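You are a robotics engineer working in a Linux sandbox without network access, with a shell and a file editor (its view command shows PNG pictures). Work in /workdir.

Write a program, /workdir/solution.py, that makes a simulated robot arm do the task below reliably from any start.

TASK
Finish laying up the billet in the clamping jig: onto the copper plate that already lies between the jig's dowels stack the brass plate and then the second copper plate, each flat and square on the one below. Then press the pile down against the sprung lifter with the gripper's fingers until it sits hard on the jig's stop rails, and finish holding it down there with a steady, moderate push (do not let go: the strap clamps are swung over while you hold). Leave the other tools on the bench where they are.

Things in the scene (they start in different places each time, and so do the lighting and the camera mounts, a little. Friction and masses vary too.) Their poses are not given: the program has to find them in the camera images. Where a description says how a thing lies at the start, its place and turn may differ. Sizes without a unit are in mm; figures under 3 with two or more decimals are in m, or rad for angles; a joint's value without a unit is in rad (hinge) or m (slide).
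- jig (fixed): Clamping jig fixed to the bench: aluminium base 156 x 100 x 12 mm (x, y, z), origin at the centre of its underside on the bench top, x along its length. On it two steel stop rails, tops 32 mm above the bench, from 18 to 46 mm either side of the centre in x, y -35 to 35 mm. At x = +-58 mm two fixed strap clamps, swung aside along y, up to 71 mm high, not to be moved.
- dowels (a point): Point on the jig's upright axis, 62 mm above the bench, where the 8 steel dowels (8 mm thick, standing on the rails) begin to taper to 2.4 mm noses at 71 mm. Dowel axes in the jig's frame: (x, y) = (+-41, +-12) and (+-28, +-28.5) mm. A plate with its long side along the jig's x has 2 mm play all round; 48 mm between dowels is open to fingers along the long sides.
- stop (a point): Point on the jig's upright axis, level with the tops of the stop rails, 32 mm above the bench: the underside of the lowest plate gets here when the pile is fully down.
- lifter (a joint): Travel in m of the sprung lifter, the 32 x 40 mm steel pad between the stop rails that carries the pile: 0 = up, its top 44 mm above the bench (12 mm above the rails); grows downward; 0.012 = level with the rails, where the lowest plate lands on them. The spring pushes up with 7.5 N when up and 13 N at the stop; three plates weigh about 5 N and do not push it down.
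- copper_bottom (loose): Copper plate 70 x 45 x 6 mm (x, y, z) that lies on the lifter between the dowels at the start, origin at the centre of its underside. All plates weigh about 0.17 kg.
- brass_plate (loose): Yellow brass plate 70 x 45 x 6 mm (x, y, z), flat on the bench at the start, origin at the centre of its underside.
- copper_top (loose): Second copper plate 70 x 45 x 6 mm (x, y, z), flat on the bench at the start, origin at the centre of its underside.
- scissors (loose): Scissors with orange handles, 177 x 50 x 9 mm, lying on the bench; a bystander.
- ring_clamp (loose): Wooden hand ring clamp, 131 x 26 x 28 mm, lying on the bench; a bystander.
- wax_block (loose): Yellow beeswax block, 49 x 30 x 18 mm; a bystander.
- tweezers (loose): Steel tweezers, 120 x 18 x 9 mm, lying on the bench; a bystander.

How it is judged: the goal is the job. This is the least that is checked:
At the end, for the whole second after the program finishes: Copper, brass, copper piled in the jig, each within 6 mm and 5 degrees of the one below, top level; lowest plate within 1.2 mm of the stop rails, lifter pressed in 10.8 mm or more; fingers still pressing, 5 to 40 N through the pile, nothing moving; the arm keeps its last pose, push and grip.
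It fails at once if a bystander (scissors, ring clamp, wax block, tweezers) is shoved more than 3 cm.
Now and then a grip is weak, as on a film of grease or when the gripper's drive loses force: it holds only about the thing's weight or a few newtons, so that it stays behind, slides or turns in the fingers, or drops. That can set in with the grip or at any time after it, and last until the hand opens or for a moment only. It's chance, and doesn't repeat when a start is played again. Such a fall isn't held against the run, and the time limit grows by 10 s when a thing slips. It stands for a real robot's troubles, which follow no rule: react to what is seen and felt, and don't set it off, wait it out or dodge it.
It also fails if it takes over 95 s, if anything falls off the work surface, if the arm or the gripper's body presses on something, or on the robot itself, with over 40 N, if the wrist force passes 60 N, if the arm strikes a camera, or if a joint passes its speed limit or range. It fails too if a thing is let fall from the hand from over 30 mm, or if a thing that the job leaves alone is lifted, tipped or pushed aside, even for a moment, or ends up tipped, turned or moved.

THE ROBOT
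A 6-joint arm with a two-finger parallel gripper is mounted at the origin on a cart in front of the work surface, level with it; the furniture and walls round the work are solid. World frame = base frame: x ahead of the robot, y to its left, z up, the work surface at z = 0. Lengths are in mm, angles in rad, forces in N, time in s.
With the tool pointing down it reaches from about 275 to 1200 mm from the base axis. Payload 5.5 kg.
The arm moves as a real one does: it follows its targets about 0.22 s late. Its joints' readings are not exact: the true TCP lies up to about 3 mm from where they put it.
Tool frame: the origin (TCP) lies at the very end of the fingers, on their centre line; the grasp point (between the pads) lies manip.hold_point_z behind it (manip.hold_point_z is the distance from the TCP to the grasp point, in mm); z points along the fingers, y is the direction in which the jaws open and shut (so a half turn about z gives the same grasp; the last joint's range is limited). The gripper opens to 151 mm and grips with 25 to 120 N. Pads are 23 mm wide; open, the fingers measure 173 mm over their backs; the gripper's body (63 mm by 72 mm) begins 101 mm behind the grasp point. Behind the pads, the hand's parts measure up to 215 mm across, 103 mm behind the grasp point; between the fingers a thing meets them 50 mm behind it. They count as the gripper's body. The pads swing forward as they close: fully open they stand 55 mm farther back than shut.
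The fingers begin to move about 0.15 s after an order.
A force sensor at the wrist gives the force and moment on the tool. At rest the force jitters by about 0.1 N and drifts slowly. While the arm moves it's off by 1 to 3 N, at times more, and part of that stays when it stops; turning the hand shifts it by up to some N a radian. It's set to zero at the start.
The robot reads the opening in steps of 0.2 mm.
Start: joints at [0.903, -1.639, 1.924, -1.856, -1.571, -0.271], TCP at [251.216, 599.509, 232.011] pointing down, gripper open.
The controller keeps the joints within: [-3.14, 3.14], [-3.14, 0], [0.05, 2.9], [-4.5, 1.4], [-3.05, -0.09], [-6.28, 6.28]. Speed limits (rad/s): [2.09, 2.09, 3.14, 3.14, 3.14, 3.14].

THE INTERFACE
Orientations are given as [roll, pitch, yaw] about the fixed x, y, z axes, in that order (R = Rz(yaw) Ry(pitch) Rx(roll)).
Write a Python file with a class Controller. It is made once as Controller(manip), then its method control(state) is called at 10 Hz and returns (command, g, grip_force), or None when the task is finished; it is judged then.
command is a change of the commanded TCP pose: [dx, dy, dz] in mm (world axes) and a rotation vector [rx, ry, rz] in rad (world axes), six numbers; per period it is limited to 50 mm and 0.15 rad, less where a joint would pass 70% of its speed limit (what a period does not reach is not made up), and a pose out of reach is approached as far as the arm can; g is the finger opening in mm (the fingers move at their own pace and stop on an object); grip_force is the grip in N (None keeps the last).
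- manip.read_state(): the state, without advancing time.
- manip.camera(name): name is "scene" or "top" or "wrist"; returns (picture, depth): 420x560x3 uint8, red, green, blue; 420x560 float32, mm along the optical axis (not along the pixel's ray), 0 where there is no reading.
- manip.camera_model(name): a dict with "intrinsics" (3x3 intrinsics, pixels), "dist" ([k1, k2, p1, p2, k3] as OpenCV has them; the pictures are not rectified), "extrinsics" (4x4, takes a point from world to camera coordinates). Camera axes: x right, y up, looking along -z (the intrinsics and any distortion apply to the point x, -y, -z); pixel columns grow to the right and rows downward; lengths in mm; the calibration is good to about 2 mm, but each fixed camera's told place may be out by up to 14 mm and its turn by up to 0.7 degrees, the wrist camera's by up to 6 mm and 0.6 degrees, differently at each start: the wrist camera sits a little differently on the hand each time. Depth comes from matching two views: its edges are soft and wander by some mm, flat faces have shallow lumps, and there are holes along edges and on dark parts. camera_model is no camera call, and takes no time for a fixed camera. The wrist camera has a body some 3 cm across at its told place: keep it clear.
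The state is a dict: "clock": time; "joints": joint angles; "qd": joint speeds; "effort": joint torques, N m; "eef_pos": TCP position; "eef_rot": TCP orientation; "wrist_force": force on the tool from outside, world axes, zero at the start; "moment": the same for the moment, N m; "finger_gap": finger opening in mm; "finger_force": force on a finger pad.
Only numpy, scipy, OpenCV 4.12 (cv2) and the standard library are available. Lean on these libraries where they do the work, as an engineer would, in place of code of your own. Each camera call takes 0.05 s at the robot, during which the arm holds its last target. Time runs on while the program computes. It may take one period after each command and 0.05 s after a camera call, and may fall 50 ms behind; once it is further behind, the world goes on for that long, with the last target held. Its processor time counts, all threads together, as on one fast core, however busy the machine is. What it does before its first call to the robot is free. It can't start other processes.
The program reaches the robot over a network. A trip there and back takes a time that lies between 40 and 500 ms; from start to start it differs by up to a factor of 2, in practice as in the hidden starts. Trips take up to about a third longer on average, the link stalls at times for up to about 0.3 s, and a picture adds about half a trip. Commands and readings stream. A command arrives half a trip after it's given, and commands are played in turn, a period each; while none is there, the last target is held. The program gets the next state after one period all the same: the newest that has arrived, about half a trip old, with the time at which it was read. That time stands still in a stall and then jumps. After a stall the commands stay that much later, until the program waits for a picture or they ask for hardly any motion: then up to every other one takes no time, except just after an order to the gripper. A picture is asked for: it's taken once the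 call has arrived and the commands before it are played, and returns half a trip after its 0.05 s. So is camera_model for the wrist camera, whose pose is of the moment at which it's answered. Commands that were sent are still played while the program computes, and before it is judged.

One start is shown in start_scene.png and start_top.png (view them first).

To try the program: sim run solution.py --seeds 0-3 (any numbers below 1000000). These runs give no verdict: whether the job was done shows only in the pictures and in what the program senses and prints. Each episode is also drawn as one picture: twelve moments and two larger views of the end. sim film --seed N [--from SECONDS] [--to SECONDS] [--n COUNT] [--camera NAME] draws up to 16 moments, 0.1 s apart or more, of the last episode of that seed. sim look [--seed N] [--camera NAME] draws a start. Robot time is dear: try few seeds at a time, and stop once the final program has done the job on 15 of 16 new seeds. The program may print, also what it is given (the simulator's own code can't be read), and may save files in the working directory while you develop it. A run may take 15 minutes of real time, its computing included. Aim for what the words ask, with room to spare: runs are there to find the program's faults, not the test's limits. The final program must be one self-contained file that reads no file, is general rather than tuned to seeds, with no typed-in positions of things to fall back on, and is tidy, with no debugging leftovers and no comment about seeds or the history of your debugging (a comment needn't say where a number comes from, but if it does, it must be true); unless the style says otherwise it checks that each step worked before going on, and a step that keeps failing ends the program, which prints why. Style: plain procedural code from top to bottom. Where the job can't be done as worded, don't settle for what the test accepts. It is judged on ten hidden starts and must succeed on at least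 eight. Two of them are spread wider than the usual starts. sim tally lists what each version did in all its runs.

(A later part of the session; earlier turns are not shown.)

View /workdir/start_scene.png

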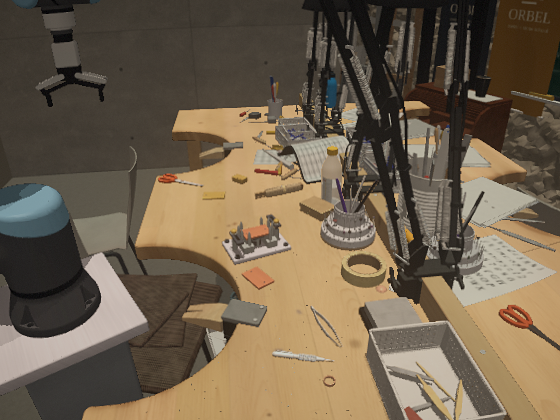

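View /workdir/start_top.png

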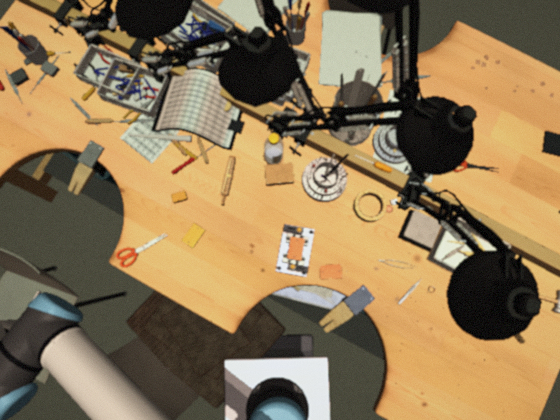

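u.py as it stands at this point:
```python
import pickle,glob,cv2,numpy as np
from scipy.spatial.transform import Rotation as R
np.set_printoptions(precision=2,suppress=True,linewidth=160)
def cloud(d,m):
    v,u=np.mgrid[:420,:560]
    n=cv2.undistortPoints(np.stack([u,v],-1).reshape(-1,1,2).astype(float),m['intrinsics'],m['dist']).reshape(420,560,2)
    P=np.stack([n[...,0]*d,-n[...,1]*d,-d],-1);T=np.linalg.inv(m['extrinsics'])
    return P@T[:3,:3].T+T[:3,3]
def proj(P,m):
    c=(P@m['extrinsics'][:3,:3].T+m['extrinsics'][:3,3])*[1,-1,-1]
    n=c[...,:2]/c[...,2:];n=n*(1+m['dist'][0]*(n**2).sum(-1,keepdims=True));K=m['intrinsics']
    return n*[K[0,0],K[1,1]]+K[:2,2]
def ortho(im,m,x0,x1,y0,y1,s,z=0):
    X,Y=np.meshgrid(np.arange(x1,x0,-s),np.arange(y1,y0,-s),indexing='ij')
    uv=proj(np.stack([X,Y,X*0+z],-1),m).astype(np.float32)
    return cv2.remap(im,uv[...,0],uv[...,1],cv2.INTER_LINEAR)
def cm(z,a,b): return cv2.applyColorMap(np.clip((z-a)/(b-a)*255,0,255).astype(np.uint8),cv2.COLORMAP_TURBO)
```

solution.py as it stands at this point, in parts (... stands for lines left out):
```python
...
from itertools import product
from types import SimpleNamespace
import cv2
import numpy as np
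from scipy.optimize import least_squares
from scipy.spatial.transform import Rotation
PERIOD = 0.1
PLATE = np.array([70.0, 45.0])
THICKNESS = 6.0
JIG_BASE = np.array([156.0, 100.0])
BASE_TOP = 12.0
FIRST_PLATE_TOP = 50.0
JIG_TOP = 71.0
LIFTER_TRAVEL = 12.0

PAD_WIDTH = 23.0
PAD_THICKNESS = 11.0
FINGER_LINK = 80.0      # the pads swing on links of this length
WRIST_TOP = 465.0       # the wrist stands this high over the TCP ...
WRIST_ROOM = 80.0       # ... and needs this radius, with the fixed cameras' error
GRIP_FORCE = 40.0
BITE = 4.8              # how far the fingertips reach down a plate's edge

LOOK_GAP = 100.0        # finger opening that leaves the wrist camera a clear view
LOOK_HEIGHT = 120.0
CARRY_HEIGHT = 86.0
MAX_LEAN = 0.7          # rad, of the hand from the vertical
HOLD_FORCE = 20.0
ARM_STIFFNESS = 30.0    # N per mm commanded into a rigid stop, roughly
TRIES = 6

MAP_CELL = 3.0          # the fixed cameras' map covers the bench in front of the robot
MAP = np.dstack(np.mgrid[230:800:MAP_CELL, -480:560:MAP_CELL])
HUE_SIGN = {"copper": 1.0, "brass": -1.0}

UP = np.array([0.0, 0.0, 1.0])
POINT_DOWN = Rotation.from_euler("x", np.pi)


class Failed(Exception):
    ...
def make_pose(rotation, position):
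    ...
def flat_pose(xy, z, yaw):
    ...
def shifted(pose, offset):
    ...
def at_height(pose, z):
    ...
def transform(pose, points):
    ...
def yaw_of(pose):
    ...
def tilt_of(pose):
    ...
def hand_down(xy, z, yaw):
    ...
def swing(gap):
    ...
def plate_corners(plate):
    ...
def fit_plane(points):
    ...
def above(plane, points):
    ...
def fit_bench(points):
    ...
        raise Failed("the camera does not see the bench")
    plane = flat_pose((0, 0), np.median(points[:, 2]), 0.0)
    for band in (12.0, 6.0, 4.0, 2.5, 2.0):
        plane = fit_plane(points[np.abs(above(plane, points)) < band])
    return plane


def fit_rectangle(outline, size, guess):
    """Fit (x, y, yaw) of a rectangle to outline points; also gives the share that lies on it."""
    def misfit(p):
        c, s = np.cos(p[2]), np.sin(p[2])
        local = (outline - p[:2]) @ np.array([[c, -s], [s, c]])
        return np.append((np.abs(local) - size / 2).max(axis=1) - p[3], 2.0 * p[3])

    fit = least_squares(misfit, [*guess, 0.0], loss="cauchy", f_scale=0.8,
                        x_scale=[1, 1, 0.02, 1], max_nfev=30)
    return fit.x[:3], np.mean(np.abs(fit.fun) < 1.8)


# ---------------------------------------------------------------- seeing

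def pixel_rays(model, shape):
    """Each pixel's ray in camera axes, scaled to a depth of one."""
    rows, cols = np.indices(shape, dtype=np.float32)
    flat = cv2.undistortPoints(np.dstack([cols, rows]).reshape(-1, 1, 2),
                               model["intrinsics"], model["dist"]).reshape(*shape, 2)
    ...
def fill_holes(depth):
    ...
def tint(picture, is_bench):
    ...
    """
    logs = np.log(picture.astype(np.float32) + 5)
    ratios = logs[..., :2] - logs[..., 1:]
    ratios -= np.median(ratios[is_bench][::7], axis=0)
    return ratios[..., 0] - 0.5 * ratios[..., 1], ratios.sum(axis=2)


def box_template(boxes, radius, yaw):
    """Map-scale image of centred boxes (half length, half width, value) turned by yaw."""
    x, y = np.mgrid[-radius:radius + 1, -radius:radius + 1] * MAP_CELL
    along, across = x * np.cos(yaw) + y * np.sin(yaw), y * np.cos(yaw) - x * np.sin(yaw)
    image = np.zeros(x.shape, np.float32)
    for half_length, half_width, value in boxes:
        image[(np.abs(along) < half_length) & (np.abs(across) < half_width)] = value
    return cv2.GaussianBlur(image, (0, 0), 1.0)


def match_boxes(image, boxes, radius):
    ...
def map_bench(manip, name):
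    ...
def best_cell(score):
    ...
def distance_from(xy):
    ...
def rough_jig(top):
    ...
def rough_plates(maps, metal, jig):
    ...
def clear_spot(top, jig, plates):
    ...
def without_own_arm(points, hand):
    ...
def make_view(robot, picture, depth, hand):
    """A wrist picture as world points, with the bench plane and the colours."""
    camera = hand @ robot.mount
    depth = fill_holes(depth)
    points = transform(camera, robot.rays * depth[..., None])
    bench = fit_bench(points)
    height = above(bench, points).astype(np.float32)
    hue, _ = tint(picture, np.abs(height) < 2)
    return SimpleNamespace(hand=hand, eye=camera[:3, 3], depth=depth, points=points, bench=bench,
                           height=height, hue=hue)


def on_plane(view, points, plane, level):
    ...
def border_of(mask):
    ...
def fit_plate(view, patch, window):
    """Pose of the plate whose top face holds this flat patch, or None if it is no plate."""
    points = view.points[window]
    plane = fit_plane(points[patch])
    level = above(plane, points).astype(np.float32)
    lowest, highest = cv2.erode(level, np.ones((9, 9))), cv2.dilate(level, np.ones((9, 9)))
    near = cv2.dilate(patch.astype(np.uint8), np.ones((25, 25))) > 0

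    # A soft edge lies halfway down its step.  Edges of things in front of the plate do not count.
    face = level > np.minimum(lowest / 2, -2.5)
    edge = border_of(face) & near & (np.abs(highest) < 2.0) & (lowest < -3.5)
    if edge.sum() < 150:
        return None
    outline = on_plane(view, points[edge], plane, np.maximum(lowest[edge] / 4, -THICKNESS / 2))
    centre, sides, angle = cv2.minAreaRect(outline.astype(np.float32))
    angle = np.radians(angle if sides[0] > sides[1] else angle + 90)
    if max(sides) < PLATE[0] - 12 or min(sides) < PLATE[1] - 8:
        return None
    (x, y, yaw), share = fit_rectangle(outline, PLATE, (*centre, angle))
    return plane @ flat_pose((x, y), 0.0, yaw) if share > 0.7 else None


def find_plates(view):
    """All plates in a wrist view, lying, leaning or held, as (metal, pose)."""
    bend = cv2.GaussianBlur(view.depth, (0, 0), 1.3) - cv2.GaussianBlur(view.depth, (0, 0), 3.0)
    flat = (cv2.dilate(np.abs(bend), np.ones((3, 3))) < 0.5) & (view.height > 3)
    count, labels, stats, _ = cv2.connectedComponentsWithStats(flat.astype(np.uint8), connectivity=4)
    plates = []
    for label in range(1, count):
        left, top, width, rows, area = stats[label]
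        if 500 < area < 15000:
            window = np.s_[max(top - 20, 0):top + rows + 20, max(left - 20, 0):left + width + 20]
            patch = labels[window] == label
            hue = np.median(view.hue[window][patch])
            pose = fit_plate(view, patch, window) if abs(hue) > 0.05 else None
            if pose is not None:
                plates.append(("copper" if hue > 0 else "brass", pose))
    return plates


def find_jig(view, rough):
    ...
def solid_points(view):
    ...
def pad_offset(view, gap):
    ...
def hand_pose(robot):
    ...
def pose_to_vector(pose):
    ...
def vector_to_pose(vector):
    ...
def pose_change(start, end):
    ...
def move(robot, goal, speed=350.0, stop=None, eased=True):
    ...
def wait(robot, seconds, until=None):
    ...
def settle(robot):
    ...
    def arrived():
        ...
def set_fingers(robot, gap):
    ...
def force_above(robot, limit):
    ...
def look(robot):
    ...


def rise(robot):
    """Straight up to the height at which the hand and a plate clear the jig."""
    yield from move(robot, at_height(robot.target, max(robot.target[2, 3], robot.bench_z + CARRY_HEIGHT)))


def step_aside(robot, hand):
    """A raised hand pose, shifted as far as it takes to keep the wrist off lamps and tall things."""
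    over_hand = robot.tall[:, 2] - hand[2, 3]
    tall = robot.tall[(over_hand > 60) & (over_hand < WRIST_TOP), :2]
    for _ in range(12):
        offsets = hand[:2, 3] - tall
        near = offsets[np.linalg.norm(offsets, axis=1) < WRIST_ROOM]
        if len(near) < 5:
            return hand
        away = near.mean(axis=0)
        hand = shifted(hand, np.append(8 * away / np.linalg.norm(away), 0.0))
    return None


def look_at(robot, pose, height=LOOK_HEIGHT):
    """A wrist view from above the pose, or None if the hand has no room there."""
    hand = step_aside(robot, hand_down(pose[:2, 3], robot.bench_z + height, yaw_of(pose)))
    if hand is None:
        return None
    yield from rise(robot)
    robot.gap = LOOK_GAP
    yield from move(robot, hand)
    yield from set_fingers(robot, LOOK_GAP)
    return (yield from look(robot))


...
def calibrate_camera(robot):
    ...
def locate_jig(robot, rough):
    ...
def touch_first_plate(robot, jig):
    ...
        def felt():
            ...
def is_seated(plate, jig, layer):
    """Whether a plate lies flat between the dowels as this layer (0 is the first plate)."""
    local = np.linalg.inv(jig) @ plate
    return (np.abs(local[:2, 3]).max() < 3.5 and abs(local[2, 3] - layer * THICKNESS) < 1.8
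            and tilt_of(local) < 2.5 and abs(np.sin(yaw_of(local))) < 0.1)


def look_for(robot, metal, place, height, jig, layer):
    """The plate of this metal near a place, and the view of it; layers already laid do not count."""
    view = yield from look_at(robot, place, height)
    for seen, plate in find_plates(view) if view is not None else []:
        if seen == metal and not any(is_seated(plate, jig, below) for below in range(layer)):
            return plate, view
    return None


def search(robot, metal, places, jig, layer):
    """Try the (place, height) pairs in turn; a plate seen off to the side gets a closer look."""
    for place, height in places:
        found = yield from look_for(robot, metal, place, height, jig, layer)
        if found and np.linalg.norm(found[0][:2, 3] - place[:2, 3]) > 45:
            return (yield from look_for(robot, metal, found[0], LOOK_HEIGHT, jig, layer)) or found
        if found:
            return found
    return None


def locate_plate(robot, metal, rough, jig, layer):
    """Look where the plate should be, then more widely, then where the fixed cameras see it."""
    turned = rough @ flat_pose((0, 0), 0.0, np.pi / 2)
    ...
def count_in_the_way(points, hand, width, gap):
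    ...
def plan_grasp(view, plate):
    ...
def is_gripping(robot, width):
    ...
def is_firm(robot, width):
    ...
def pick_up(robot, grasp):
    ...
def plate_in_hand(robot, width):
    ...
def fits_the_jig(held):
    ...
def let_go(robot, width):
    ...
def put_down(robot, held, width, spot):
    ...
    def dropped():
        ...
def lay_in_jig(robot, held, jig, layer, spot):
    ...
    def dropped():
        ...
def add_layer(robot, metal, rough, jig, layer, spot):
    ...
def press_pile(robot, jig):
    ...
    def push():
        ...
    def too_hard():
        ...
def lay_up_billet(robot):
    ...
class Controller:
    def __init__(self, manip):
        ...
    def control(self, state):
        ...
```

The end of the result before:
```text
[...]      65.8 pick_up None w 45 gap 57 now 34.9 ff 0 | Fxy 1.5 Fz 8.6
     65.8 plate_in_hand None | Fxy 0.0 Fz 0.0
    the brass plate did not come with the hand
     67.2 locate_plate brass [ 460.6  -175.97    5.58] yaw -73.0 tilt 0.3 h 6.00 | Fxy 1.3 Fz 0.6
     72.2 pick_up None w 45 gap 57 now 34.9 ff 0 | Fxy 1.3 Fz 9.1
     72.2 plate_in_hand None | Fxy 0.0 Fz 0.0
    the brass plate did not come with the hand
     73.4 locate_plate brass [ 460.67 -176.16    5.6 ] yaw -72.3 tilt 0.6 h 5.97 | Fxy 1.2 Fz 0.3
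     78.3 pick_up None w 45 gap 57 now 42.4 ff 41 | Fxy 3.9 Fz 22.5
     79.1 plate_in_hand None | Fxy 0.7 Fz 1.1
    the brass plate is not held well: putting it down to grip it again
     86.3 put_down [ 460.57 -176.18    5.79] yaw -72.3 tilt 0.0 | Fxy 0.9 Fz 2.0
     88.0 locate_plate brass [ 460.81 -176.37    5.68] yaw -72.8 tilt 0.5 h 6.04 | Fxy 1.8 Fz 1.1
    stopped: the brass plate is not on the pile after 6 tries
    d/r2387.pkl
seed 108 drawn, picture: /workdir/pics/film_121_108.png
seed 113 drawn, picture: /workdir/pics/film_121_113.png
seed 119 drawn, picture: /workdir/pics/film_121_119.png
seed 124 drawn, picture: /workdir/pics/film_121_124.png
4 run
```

```bash
cd /workdir; sim film --seed 108 --from 26 --to 28.4 --n 6 --camera scene; cat > sv.py <<'E'
from u import *
import solution as S,sys
T=[]
fr=S.fit_rectangle
def f(o,s,g):
    r=fr(o,s,g);print('    rect',len(o),r,np.array(g));return r
S.fit_rectangle=f
for a in sys.argv[1:]:
    p,ts=a.split(':');L,SH,rays=pickle.load(open('d/r%s.pkl'%p,'rb'))
    for t in ts.split(','):
        c,im,d,hand,mount=min(SH,key=lambda s:abs(s[0]-float(t)))
        v=S.make_view(S.SimpleNamespace(mount=mount,rays=rays),im,d,hand)
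        print(p,c,[(k,q[:3,3]) for k,q in S.find_plates(v)])
        bend=cv2.GaussianBlur(v.depth,(0,0),1.3)-cv2.GaussianBlur(v.depth,(0,0),3.)
        T.append(np.hstack([im[...,::-1],cm(v.hue,-.4,.4),cm(v.height,-5,110),cm(np.abs(bend),0,1)]))
cv2.imwrite('d/o.png',np.vstack(T))
E
python3 sv.py 2381:28,31.3 2387:11.5,20.8
```

View /workdir/d/o.png

View /workdir/pics/film_121_108.png

```text
picture: /workdir/pics/part_1_108.png
    rect 719 (array([ 0.94, -0.4 ,  3.16]), np.float64(0.9555555555555556)) [ 2.27 -0.94  3.14]
    rect 284 (array([-9.12, 22.33,  2.36]), np.float64(0.968421052631579)) [-3.05 -9.68  3.13]
    rect 520 (array([-1.64, -0.12,  3.12]), np.float64(0.9980806142034548)) [-1.65  0.06  3.13]
    rect 677 (array([-7.62,  2.7 ,  2.87]), np.float64(0.3997050147492625)) [-18.2   3.4   2.9]
2381 28.4833 [('copper', array([ 323.72, -264.36,   10.23])), ('copper', array([ 544.12, -468.98,   34.1 ])), ('copper', array([ 436.1 , -255.32,    5.73]))]
    rect 627 (array([-2.27,  0.24,  0.04]), np.float64(0.9617834394904459)) [-2.3   0.14  0.05]
2381 31.3333 [('copper', array([ 324.37, -266.43,   11.09]))]
    rect 349 (array([ 3.22, 36.  , -0.17]), np.float64(0.9971428571428571)) [  2.21 -14.93   0.18]
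    rect 191 (array([-1.26,  2.19,  1.57]), np.float64(0.671875)) [-1.65  1.2   2.07]
2387 11.275 [('copper', array([510.83, -32.4 ,  11.29]))]
2387 20.8333 []
```

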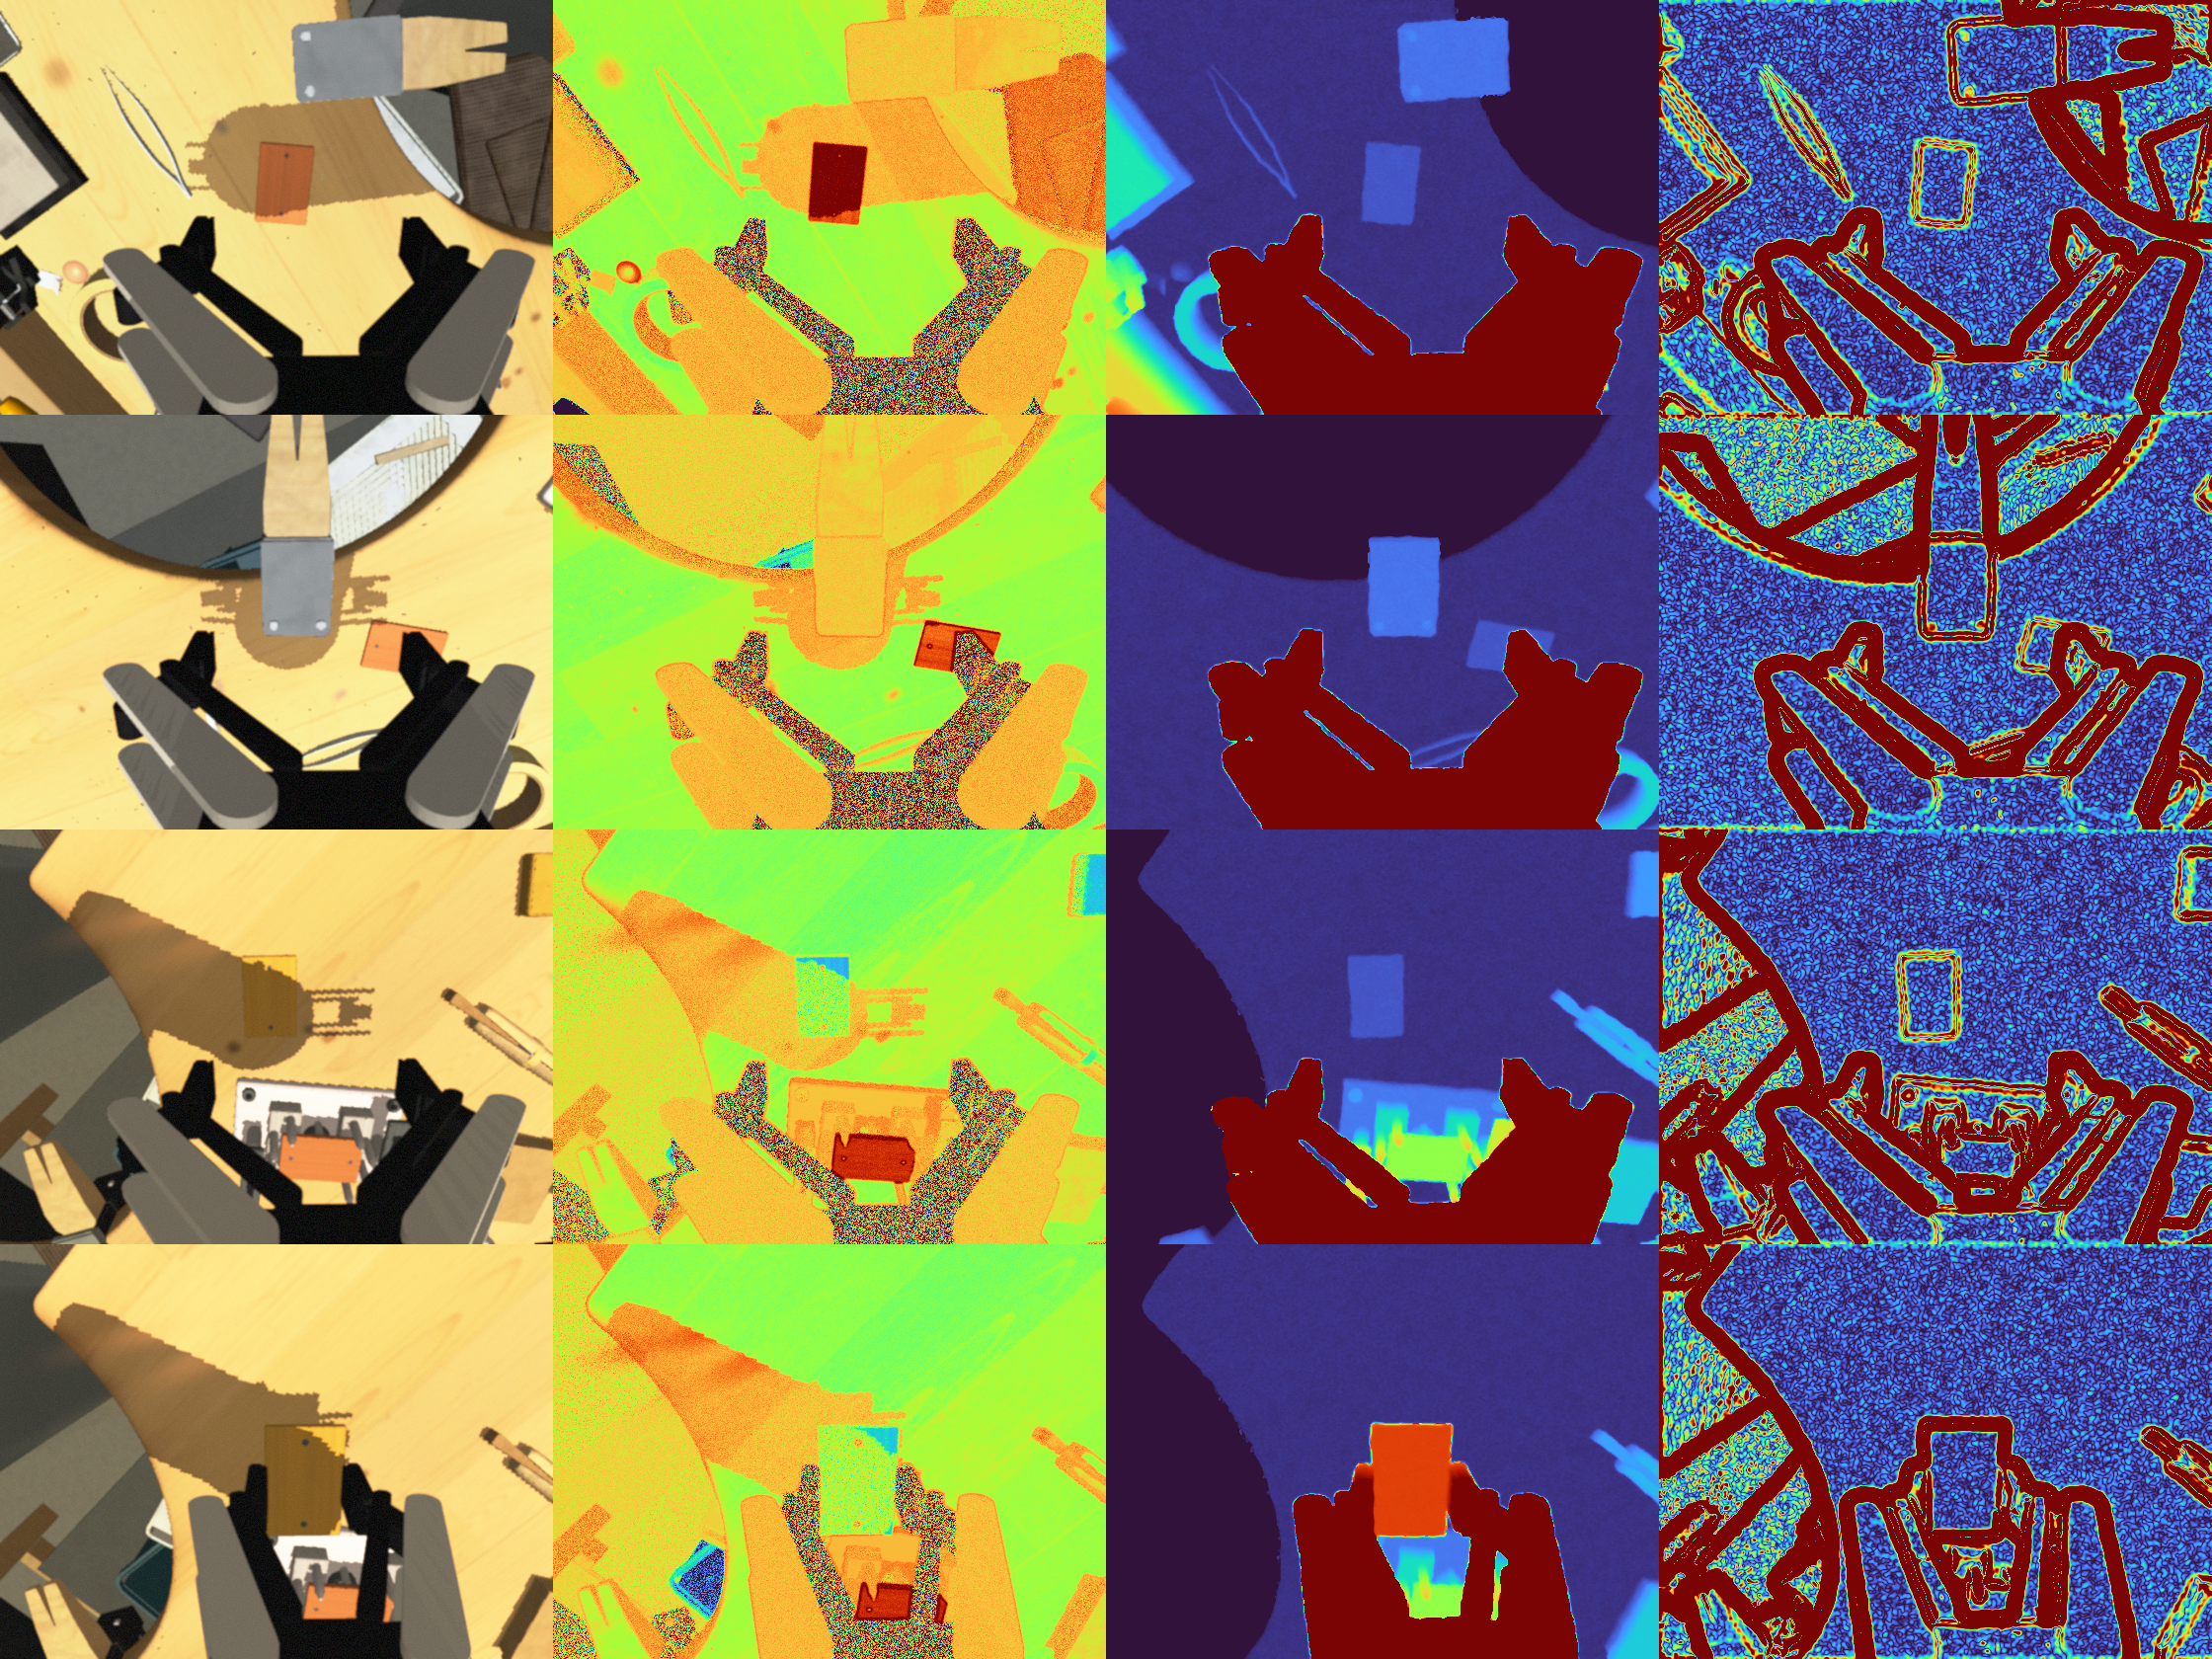

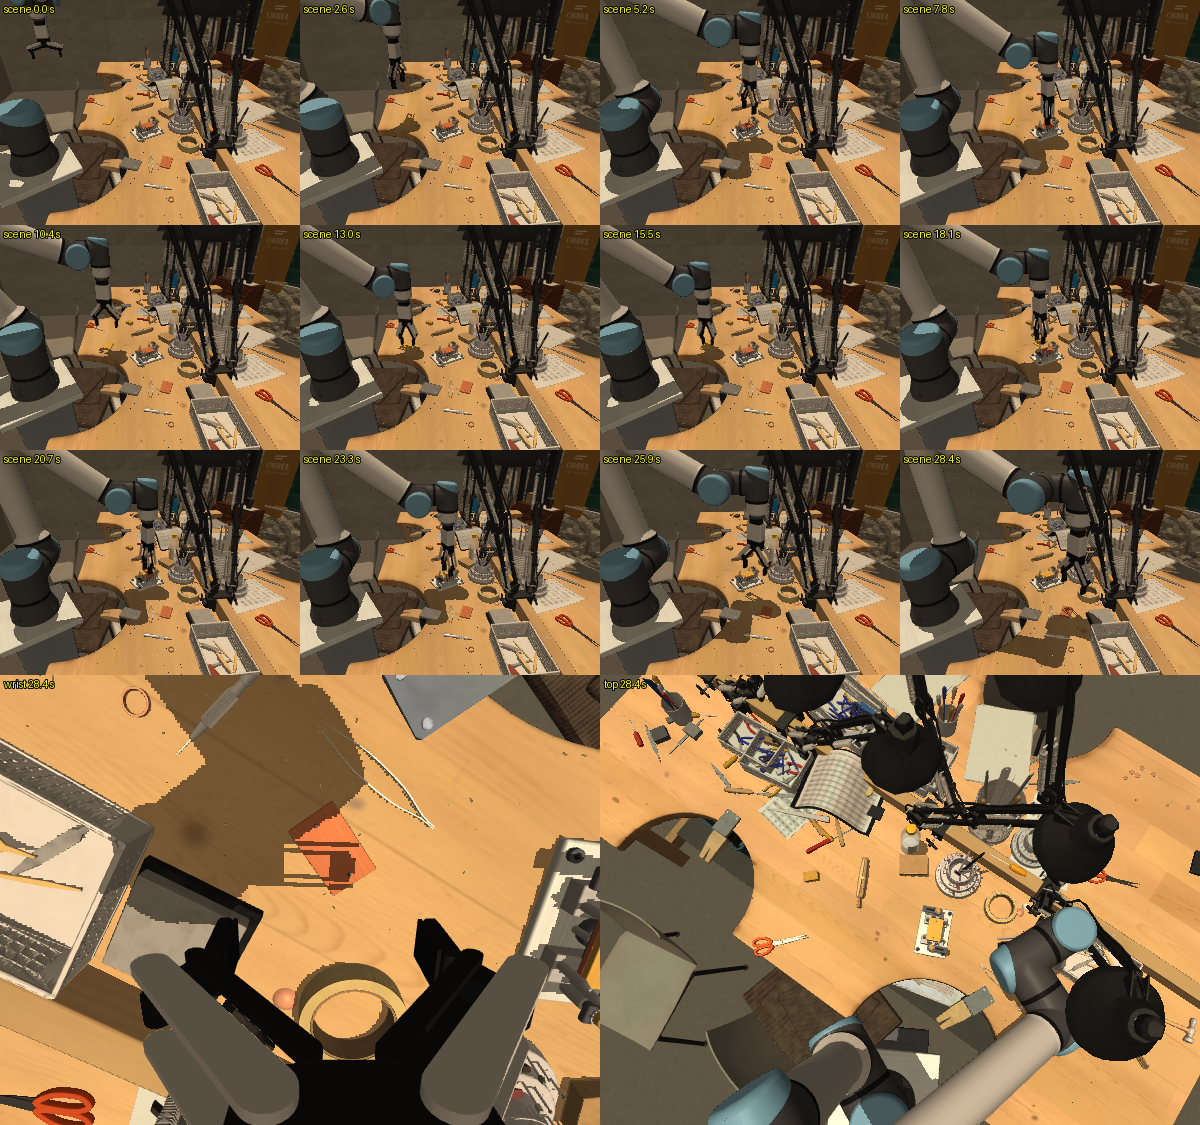

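```bash
cd /workdir; python3 - <<'E'
s=open('solution.py').read()
def rep(a,b):
    global s
    assert s.count(a)==1,a
    s=s.replace(a,b)
def between(a,b,new):
    global s
    i=s.index(a);j=s.index(b,i);s=s[:i]+new+s[j:]
between("def tint(","def box_template",'''def tint(picture, reference):
    """Hue and warmth of each pixel against those of the reference pixels, bench wood or grey.

    Hue is positive for copper and negative for brass, in shade or glare; wood and grey have none.
    Warmth rises from grey through wood to both metals.
    """
    logs = np.log(picture.astype(np.float32) + 5)
    ratios = logs[..., :2] - logs[..., 1:]
    ratios -= np.median(ratios[reference][::7], axis=0)
    return ratios[..., 0] - 0.5 * ratios[..., 1], ratios.sum(axis=2)


''')
rep("""    hue, _ = tint(picture, np.abs(height) < 2)
""","""    # The bench is often overexposed here, so the hand's grey links are the reference for colour.
    links = (depth < 175) & (picture.max(axis=2) < 235)
    links &= picture[..., 1] >= np.percentile(picture[links][:, 1], 60)
    hue, warmth = tint(picture, links)
""")
rep("height=height, hue=hue)","height=height, hue=hue, warmth=warmth)")
between("def fit_rectangle(","# ---------------------------------------------------------------- seeing",'''def outside_rectangle(points, size, place):
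    """How far 2D points lie outside a rectangle at place = (x, y, yaw); negative inside."""
    c, s = np.cos(place[2]), np.sin(place[2])
    local = (points - place[:2]) @ np.array([[c, -s], [s, c]])
    return (np.abs(local) - size / 2).max(axis=1)


def fit_rectangle(outline, size, guess):
    """Fit (x, y, yaw) of a rectangle to outline points; also gives the share that lies on it."""
    def misfit(p):      # p[3] takes up the swelling of soft edges
        return np.append(outside_rectangle(outline, size, p) - p[3], 2.0 * p[3])

    fit = least_squares(misfit, [*guess, 0.0], loss="cauchy", f_scale=0.8,
                        x_scale=[1, 1, 0.02, 1], max_nfev=30)
    return fit.x[:3], np.mean(np.abs(outside_rectangle(outline, size, fit.x)) < 2.0)


''')
rep("""    (x, y, yaw), share = fit_rectangle(outline, PLATE, (*centre, angle))
    return plane @ flat_pose((x, y), 0.0, yaw) if share > 0.7 else None
""","""    place, share = fit_rectangle(outline, PLATE, (*centre, angle))

    # The rectangle must hold the patch, and nothing may be seen through it.
    outside = outside_rectangle(on_plane(view, points.reshape(-1, 3), plane, 0.0), PLATE, place)
    within = level.ravel()[outside < -4]
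    if (share < 0.7 or np.mean(outside[patch.ravel()] > 0) > 0.02
            or np.mean(np.abs(within) < 2) < 0.5 or np.mean(within < -3) > 0.03):
        return None
    return plane @ flat_pose(place[:2], 0.0, place[2])
""")
rep("as (metal, pose).","as (hue, pose).")
between("            window = np.s_","    return plates\n",'''            window = np.s_[max(top - 50, 0):top + rows + 50, max(left - 50, 0):left + width + 50]
            patch = labels[window] == label
            is_grey = np.median(view.warmth[window][patch]) < 0.25
            pose = None if is_grey else fit_plate(view, patch, window)
            if pose is not None:
                plates.append((np.median(view.hue[window][patch]), pose))
''')
between("def look_for(","def search(",'''def look_for(robot, metal, place, height, jig, layer):
    """The plate of this metal nearest a place, and the view of it; layers already laid do not count."""
    view = yield from look_at(robot, place, height)
    if view is None:
        return None
    plates = []
    for hue, plate in find_plates(view):
        # Where only a plate can be, the hue need merely tell the two metals apart.
        certain = abs(above(view.bench, plate[:3, 3]) - THICKNESS) < 1.5 or is_seated(plate, jig, layer)
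        laid = any(is_seated(plate, jig, below) for below in range(layer))
        if HUE_SIGN[metal] * hue > (0.0 if certain else 0.12) and not laid:
            plates.append(plate)
    if not plates:
        return None
    return min(plates, key=lambda plate: np.linalg.norm(plate[:2, 3] - place[:2, 3])), view


''')
between("def step_aside(","def look_at(",'''def step_aside(robot, hand):
    """A raised hand pose, shifted to keep wrist, hand and camera off tall things; None if it can't be."""
    tall = robot.tall[np.linalg.norm(robot.tall[:, :2] - hand[:2, 3], axis=1) < 250]
    for _ in range(10):
        local = transform(np.linalg.inv(hand), tall)
        x, y, back = np.abs(local[:, 0]), np.abs(local[:, 1]), -local[:, 2]
        wrist = (back > 0) & (back < WRIST_TOP) & (np.hypot(x, y) < WRIST_RADIUS + MAP_ERROR)
        links = (back > 60) & (back < 160) & (x < 25 + MAP_ERROR) & (y < 85 + MAP_ERROR)
        camera = np.linalg.norm(local - robot.mount[:3, 3], axis=1) < 25 + MAP_ERROR
        near = tall[wrist | links | camera]
        if len(near) < 5:
            return hand
        away = (hand[:3, 3] - near.mean(axis=0)) * [1, 1, 0]
        hand = shifted(hand, 8 * away / np.linalg.norm(away))
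    return None


''')
between("WRIST_TOP =","GRIP_FORCE =","WRIST_TOP = 465.0       # the wrist stands this high over the TCP\nWRIST_RADIUS = 50.0\n")
rep("HUE_SIGN = {","MAP_ERROR = 30.0        # allowance for the fixed cameras' calibration\nHUE_SIGN = {")
open('solution.py','w').write(s)
E
cat > all.py <<'E'
from u import *
import solution as S,sys,time
fr=S.fit_rectangle;last=[0]
def f(o,s,g):
    r=fr(o,s,g);last[0]=r[1];return r
S.fit_rectangle=f
fp=S.fit_plate;info=[]
def g(v,p,w):
    r=fp(v,p,w)
    if r is not None: info.append('%s h%.0f hue %.2f w %.2f sh %.2f'%(r[:2,3].round(),S.above(v.bench,r[:3,3]),np.median(v.hue[w][p]),np.median(v.warmth[w][p]),last[0]))
    return r
S.fit_plate=g
for fn in sys.argv[1:]:
    L,SH,rays=pickle.load(open(fn,'rb'));print(fn)
    for c,im,d,hand,mount in SH:
        v=S.make_view(S.SimpleNamespace(mount=mount,rays=rays),im,d,hand);info.clear();S.find_plates(v)
        print(' %5.1f z%3.0f bench %.2f|'%(c,hand[2,3],np.median(v.hue[abs(v.height)<2])),' | '.join(info))
E
python3 all.py d/r2*.pkl d/r1310.pkl d/r1312.pkl d/r1184.pkl d/r1185.pkl
```

```text
d/r2381.pkl
   4.4 z140 bench -0.13| [ 434. -255.] h6 hue 0.21 w 0.95 sh 0.98 | [428.  93.] h6 hue -0.43 w 0.86 sh 1.00 | [511. -33.] h50 hue 0.29 w 1.00 sh 0.96
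  11.7 z119 bench -0.13| [426.  92.] h6 hue -0.19 w 1.09 sh 0.99
  17.7 z 85 bench -0.12| [427.  91.] h93 hue -0.19 w 1.09 sh 0.91
  20.3 z 81 bench -0.14| [ 434. -254.] h6 hue 0.19 w 0.94 sh 1.00 | [510. -34.] h89 hue -0.21 w 1.10 sh 0.96
  26.2 z119 bench -0.13| [ 434. -254.] h6 hue 0.21 w 0.96 sh 0.97 | [510. -34.] h56 hue -0.20 w 1.11 sh 0.98
  28.5 z119 bench -0.14| [ 436. -255.] h6 hue 0.28 w 0.98 sh 1.00
  31.3 z119 bench -0.14| 
d/r2385.pkl
   3.9 z140 bench -0.03| [443. 148.] h6 hue 0.11 w 0.82 sh 1.00 | [529. -37.] h50 hue 0.27 w 0.92 sh 0.94 | [ 495. -257.] h6 hue -0.23 w 1.14 sh 0.96
  11.8 z119 bench -0.05| [ 498. -257.] h6 hue -0.25 w 1.05 sh 1.00
  17.7 z 85 bench -0.09| [ 498. -257.] h93 hue -0.21 w 1.06 sh 0.92
  20.0 z 81 bench -0.06| [528. -37.] h89 hue -0.20 w 1.10 sh 0.97
  25.9 z119 bench -0.05| [528. -36.] h56 hue -0.23 w 1.09 sh 0.98
  28.0 z119 bench -0.05| [440. 147.] h6 hue 0.11 w 0.82 sh 1.00
  34.2 z119 bench -0.04| [440. 147.] h6 hue 0.16 w 0.86 sh 1.00
  40.0 z 85 bench -0.07| [441. 147.] h93 hue 0.29 w 0.94 sh 0.92
  42.1 z 81 bench -0.06| [528. -36.] h89 hue 0.28 w 0.94 sh 0.94
  47.6 z119 bench -0.04| [527. -36.] h62 hue 0.26 w 0.92 sh 0.91
d/r2387.pkl
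   4.1 z140 bench -0.07| [445.  90.] h6 hue -0.23 w 1.13 sh 1.00 | [522. -25.] h50 hue 0.28 w 0.90 sh 0.97 | [ 603. -153.] h6 hue 0.24 w 0.97 sh 0.98
  11.3 z119 bench -0.12| [444.  90.] h6 hue -0.13 w 1.02 sh 1.00
  14.0 z159 bench -0.05| [445.  91.] h6 hue -0.13 w 1.05 sh 0.99 | [522. -25.] h50 hue 0.24 w 0.99 sh 0.82 | [ 602. -152.] h6 hue 0.25 w 0.99 sh 0.89
  20.8 z 85 bench -0.14| [445.  89.] h92 hue -0.11 w 1.02 sh 0.97
  23.6 z120 bench -0.09| [ 602. -155.] h6 hue 0.22 w 0.96 sh 0.99 | [ 461. -178.] h127 hue -0.12 w 1.03 sh 0.98
  31.2 z119 bench -0.08| [ 460. -177.] h6 hue -0.13 w 1.05 sh 0.99 | [ 602. -154.] h6 hue 0.23 w 0.97 sh 0.98
  36.8 z 85 bench -0.11| [ 603. -155.] h6 hue 0.21 w 0.95 sh 0.98 | [ 460. -178.] h93 hue -0.12 w 1.02 sh 0.92
  38.3 z120 bench -0.10| [ 602. -155.] h6 hue 0.21 w 0.96 sh 0.98 | [ 461. -178.] h127 hue -0.13 w 1.03 sh 0.90
  45.9 z119 bench -0.09| [ 461. -176.] h6 hue -0.14 w 1.05 sh 1.00 | [ 602. -154.] h6 hue 0.22 w 0.96 sh 0.97
  51.7 z 85 bench -0.11| [ 603. -155.] h6 hue 0.21 w 0.94 sh 0.96 | [ 461. -177.] h93 hue -0.12 w 1.02 sh 0.98
  53.3 z120 bench -0.10| [ 602. -155.] h6 hue 0.21 w 0.95 sh 0.98 | [ 461. -177.] h127 hue -0.13 w 1.03 sh 0.96
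  60.7 z119 bench -0.09| [ 461. -176.] h6 hue -0.14 w 1.05 sh 0.99 | [ 602. -154.] h6 hue 0.22 w 0.96 sh 0.98
  67.2 z119 bench -0.08| [ 461. -176.] h6 hue -0.14 w 1.06 sh 0.99 | [ 602. -155.] h6 hue 0.22 w 0.96 sh 0.99
  73.4 z119 bench -0.09| [522. -26.] h50 hue 0.19 w 0.94 sh 0.94 | [ 461. -176.] h6 hue -0.14 w 1.05 sh 0.99 | [ 602. -154.] h6 hue 0.22 w 0.96 sh 0.97
  79.1 z 85 bench -0.10| [522. -27.] h50 hue 0.18 w 0.92 sh 0.97 | [ 603. -155.] h6 hue 0.21 w 0.95 sh 0.98 | [ 461. -177.] h93 hue -0.12 w 1.02 sh 0.92
  80.6 z120 bench -0.09| [522. -27.] h50 hue 0.18 w 0.93 sh 0.96 | [ 603. -155.] h6 hue 0.21 w 0.96 sh 0.98 | [ 461. -177.] h127 hue -0.13 w 1.03 sh 0.94
  88.0 z119 bench -0.08| [522. -27.] h50 hue 0.19 w 0.94 sh 0.98 | [ 461. -176.] h6 hue -0.14 w 1.05 sh 1.00 | [ 602. -154.] h6 hue 0.22 w 0.96 sh 0.97
d/r1310.pkl
   3.5 z140 bench -0.02| [527. 232.] h6 hue -0.28 w 1.14 sh 1.00 | [540.  51.] h50 hue 0.29 w 0.92 sh 0.96
  10.2 z119 bench -0.01| [525. 233.] h6 hue -0.23 w 1.20 sh 1.00
  16.4 z 85 bench -0.02| [525. 233.] h93 hue -0.22 w 1.16 sh 0.98
  18.4 z 81 bench -0.04| [594. 211.] h6 hue -0.35 w 1.09 sh 0.98 | [540.  51.] h50 hue 0.28 w 0.90 sh 0.94
  20.0 z119 bench -0.03| [594. 211.] h6 hue -0.32 w 1.11 sh 0.99 | [541.  51.] h50 hue 0.28 w 0.91 sh 0.89
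  22.0 z119 bench -0.01| [593. 212.] h6 hue -0.23 w 1.20 sh 0.99
  28.2 z 85 bench -0.02| [593. 212.] h93 hue -0.22 w 1.16 sh 0.94
  30.2 z 81 bench -0.04| [539.  50.] h89 hue -0.24 w 1.13 sh 0.95
  36.1 z119 bench -0.03| [539.  51.] h56 hue -0.25 w 1.16 sh 0.93
  38.8 z119 bench -0.03| [ 497. -335.] h6 hue 0.29 w 0.92 sh 1.00
  45.0 z 85 bench -0.03| [ 497. -335.] h93 hue 0.30 w 0.91 sh 0.94
  48.4 z119 bench -0.03| [540.  49.] h56 hue -0.29 w 1.14 sh 0.85 | [529. -30.] h6 hue 0.28 w 0.91 sh 1.00
  55.9 z 85 bench -0.03| [529. -29.] h98 hue 0.28 w 0.91 sh 0.98 | [539.  54.] h56 hue -0.26 w 1.16 sh 0.89
  57.5 z 85 bench -0.03| [497. -81.] h97 hue 0.28 w 0.91 sh 0.96
  62.9 z119 bench -0.04| [497. -81.] h6 hue 0.27 w 0.90 sh 1.00
  70.3 z 85 bench -0.04| [498. -81.] h93 hue 0.29 w 0.91 sh 0.93
  72.2 z 82 bench -0.05| [539.  50.] h89 hue 0.29 w 0.90 sh 0.92
  77.7 z119 bench -0.03| [539.  51.] h62 hue 0.28 w 0.91 sh 0.93
d/r1312.pkl
   3.5 z140 bench -0.09| [563.  39.] h50 hue 0.21 w 0.88 sh 0.98
  11.3 z119 bench -0.09| [463. 255.] h6 hue -0.17 w 1.07 sh 0.99
  17.5 z 85 bench -0.10| [464. 255.] h93 hue -0.14 w 1.11 sh 0.95
  19.5 z 81 bench -0.11| [574. 144.] h6 hue -0.34 w 0.94 sh 1.00 | [563.  40.] h50 hue 0.34 w 0.98 sh 0.99
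  21.2 z119 bench -0.10| [574. 144.] h6 hue -0.16 w 1.07 sh 0.99 | [563.  40.] h50 hue 0.32 w 0.97 sh 0.98
  23.0 z119 bench -0.12| [572. 144.] h6 hue -0.21 w 0.99 sh 1.00
  29.0 z 85 bench -0.13| [572. 144.] h93 hue -0.15 w 1.08 sh 0.98
  30.9 z 81 bench -0.10| [562.  40.] h89 hue -0.14 w 1.11 sh 0.96
  36.8 z119 bench -0.09| [562.  40.] h56 hue -0.16 w 1.08 sh 0.97
  39.2 z119 bench -0.11| [ 479. -231.] h6 hue 0.19 w 0.87 sh 1.00
  45.1 z 85 bench -0.13| [ 479. -231.] h93 hue 0.33 w 0.97 sh 1.00
  47.4 z 81 bench -0.11| [524. -74.] h6 hue 0.19 w 0.87 sh 1.00 | [562.  41.] h56 hue -0.15 w 1.10 sh 0.96
  49.0 z119 bench -0.10| [524. -74.] h6 hue 0.18 w 0.86 sh 1.00 | [562.  41.] h56 hue -0.16 w 1.09 sh 0.97
  50.8 z119 bench -0.11| [525. -75.] h6 hue 0.29 w 0.93 sh 1.00
  56.8 z 85 bench -0.11| [525. -75.] h93 hue 0.34 w 0.97 sh 0.92
  58.6 z 81 bench -0.11| [562.  40.] h89 hue 0.34 w 0.98 sh 0.95
  63.9 z119 bench -0.10| [562.  41.] h62 hue 0.33 w 0.97 sh 0.89
d/r1184.pkl
   3.4 z140 bench -0.13| [557.  14.] h50 hue 0.30 w 0.80 sh 0.92 | [ 570. -186.] h6 hue -0.28 w 1.03 sh 1.00
  11.7 z119 bench -0.08| [ 572. -187.] h6 hue -0.14 w 0.95 sh 1.00
  17.8 z 85 bench -0.07| [ 572. -188.] h93 hue -0.14 w 0.95 sh 0.94
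  20.8 z 81 bench -0.12| [557.  14.] h89 hue -0.13 w 0.94 sh 0.96
  26.6 z119 bench -0.13| [556.  14.] h56 hue -0.14 w 0.94 sh 0.94
  29.3 z119 bench -0.11| [447. 256.] h6 hue 0.30 w 0.81 sh 1.00
  35.2 z 85 bench -0.13| [446. 256.] h93 hue 0.30 w 0.81 sh 1.00
  37.8 z 81 bench -0.13| [557.  14.] h89 hue 0.30 w 0.81 sh 0.99
  43.0 z119 bench -0.13| [557.  14.] h62 hue 0.30 w 0.80 sh 0.87
d/r1185.pkl
   6.2 z140 bench -0.07| [485. -72.] h50 hue 0.26 w 0.86 sh 0.93 | [ 584. -172.] h6 hue 0.22 w 0.94 sh 0.97
  13.7 z120 bench -0.07| [395. 217.] h6 hue -0.14 w 1.06 sh 0.99
  19.7 z 86 bench -0.06| [396. 217.] h92 hue -0.14 w 1.09 sh 0.93
  22.1 z 82 bench -0.08| [484. -72.] h89 hue -0.11 w 1.02 sh 0.97 | [ 584. -172.] h6 hue 0.21 w 0.92 sh 0.98
  27.9 z120 bench -0.07| [483. -72.] h56 hue -0.15 w 1.00 sh 0.97
  30.1 z120 bench -0.07| [ 585. -171.] h6 hue 0.21 w 0.92 sh 1.00
  36.7 z120 bench -0.06| [ 586. -171.] h6 hue 0.23 w 0.92 sh 1.00
  42.8 z 86 bench -0.06| [ 586. -171.] h93 hue 0.25 w 0.95 sh 0.93
  44.8 z 82 bench -0.08| [483. -72.] h89 hue 0.27 w 0.89 sh 0.96
  50.1 z120 bench -0.07| [483. -72.] h62 hue 0.25 w 0.87 sh 0.90
```

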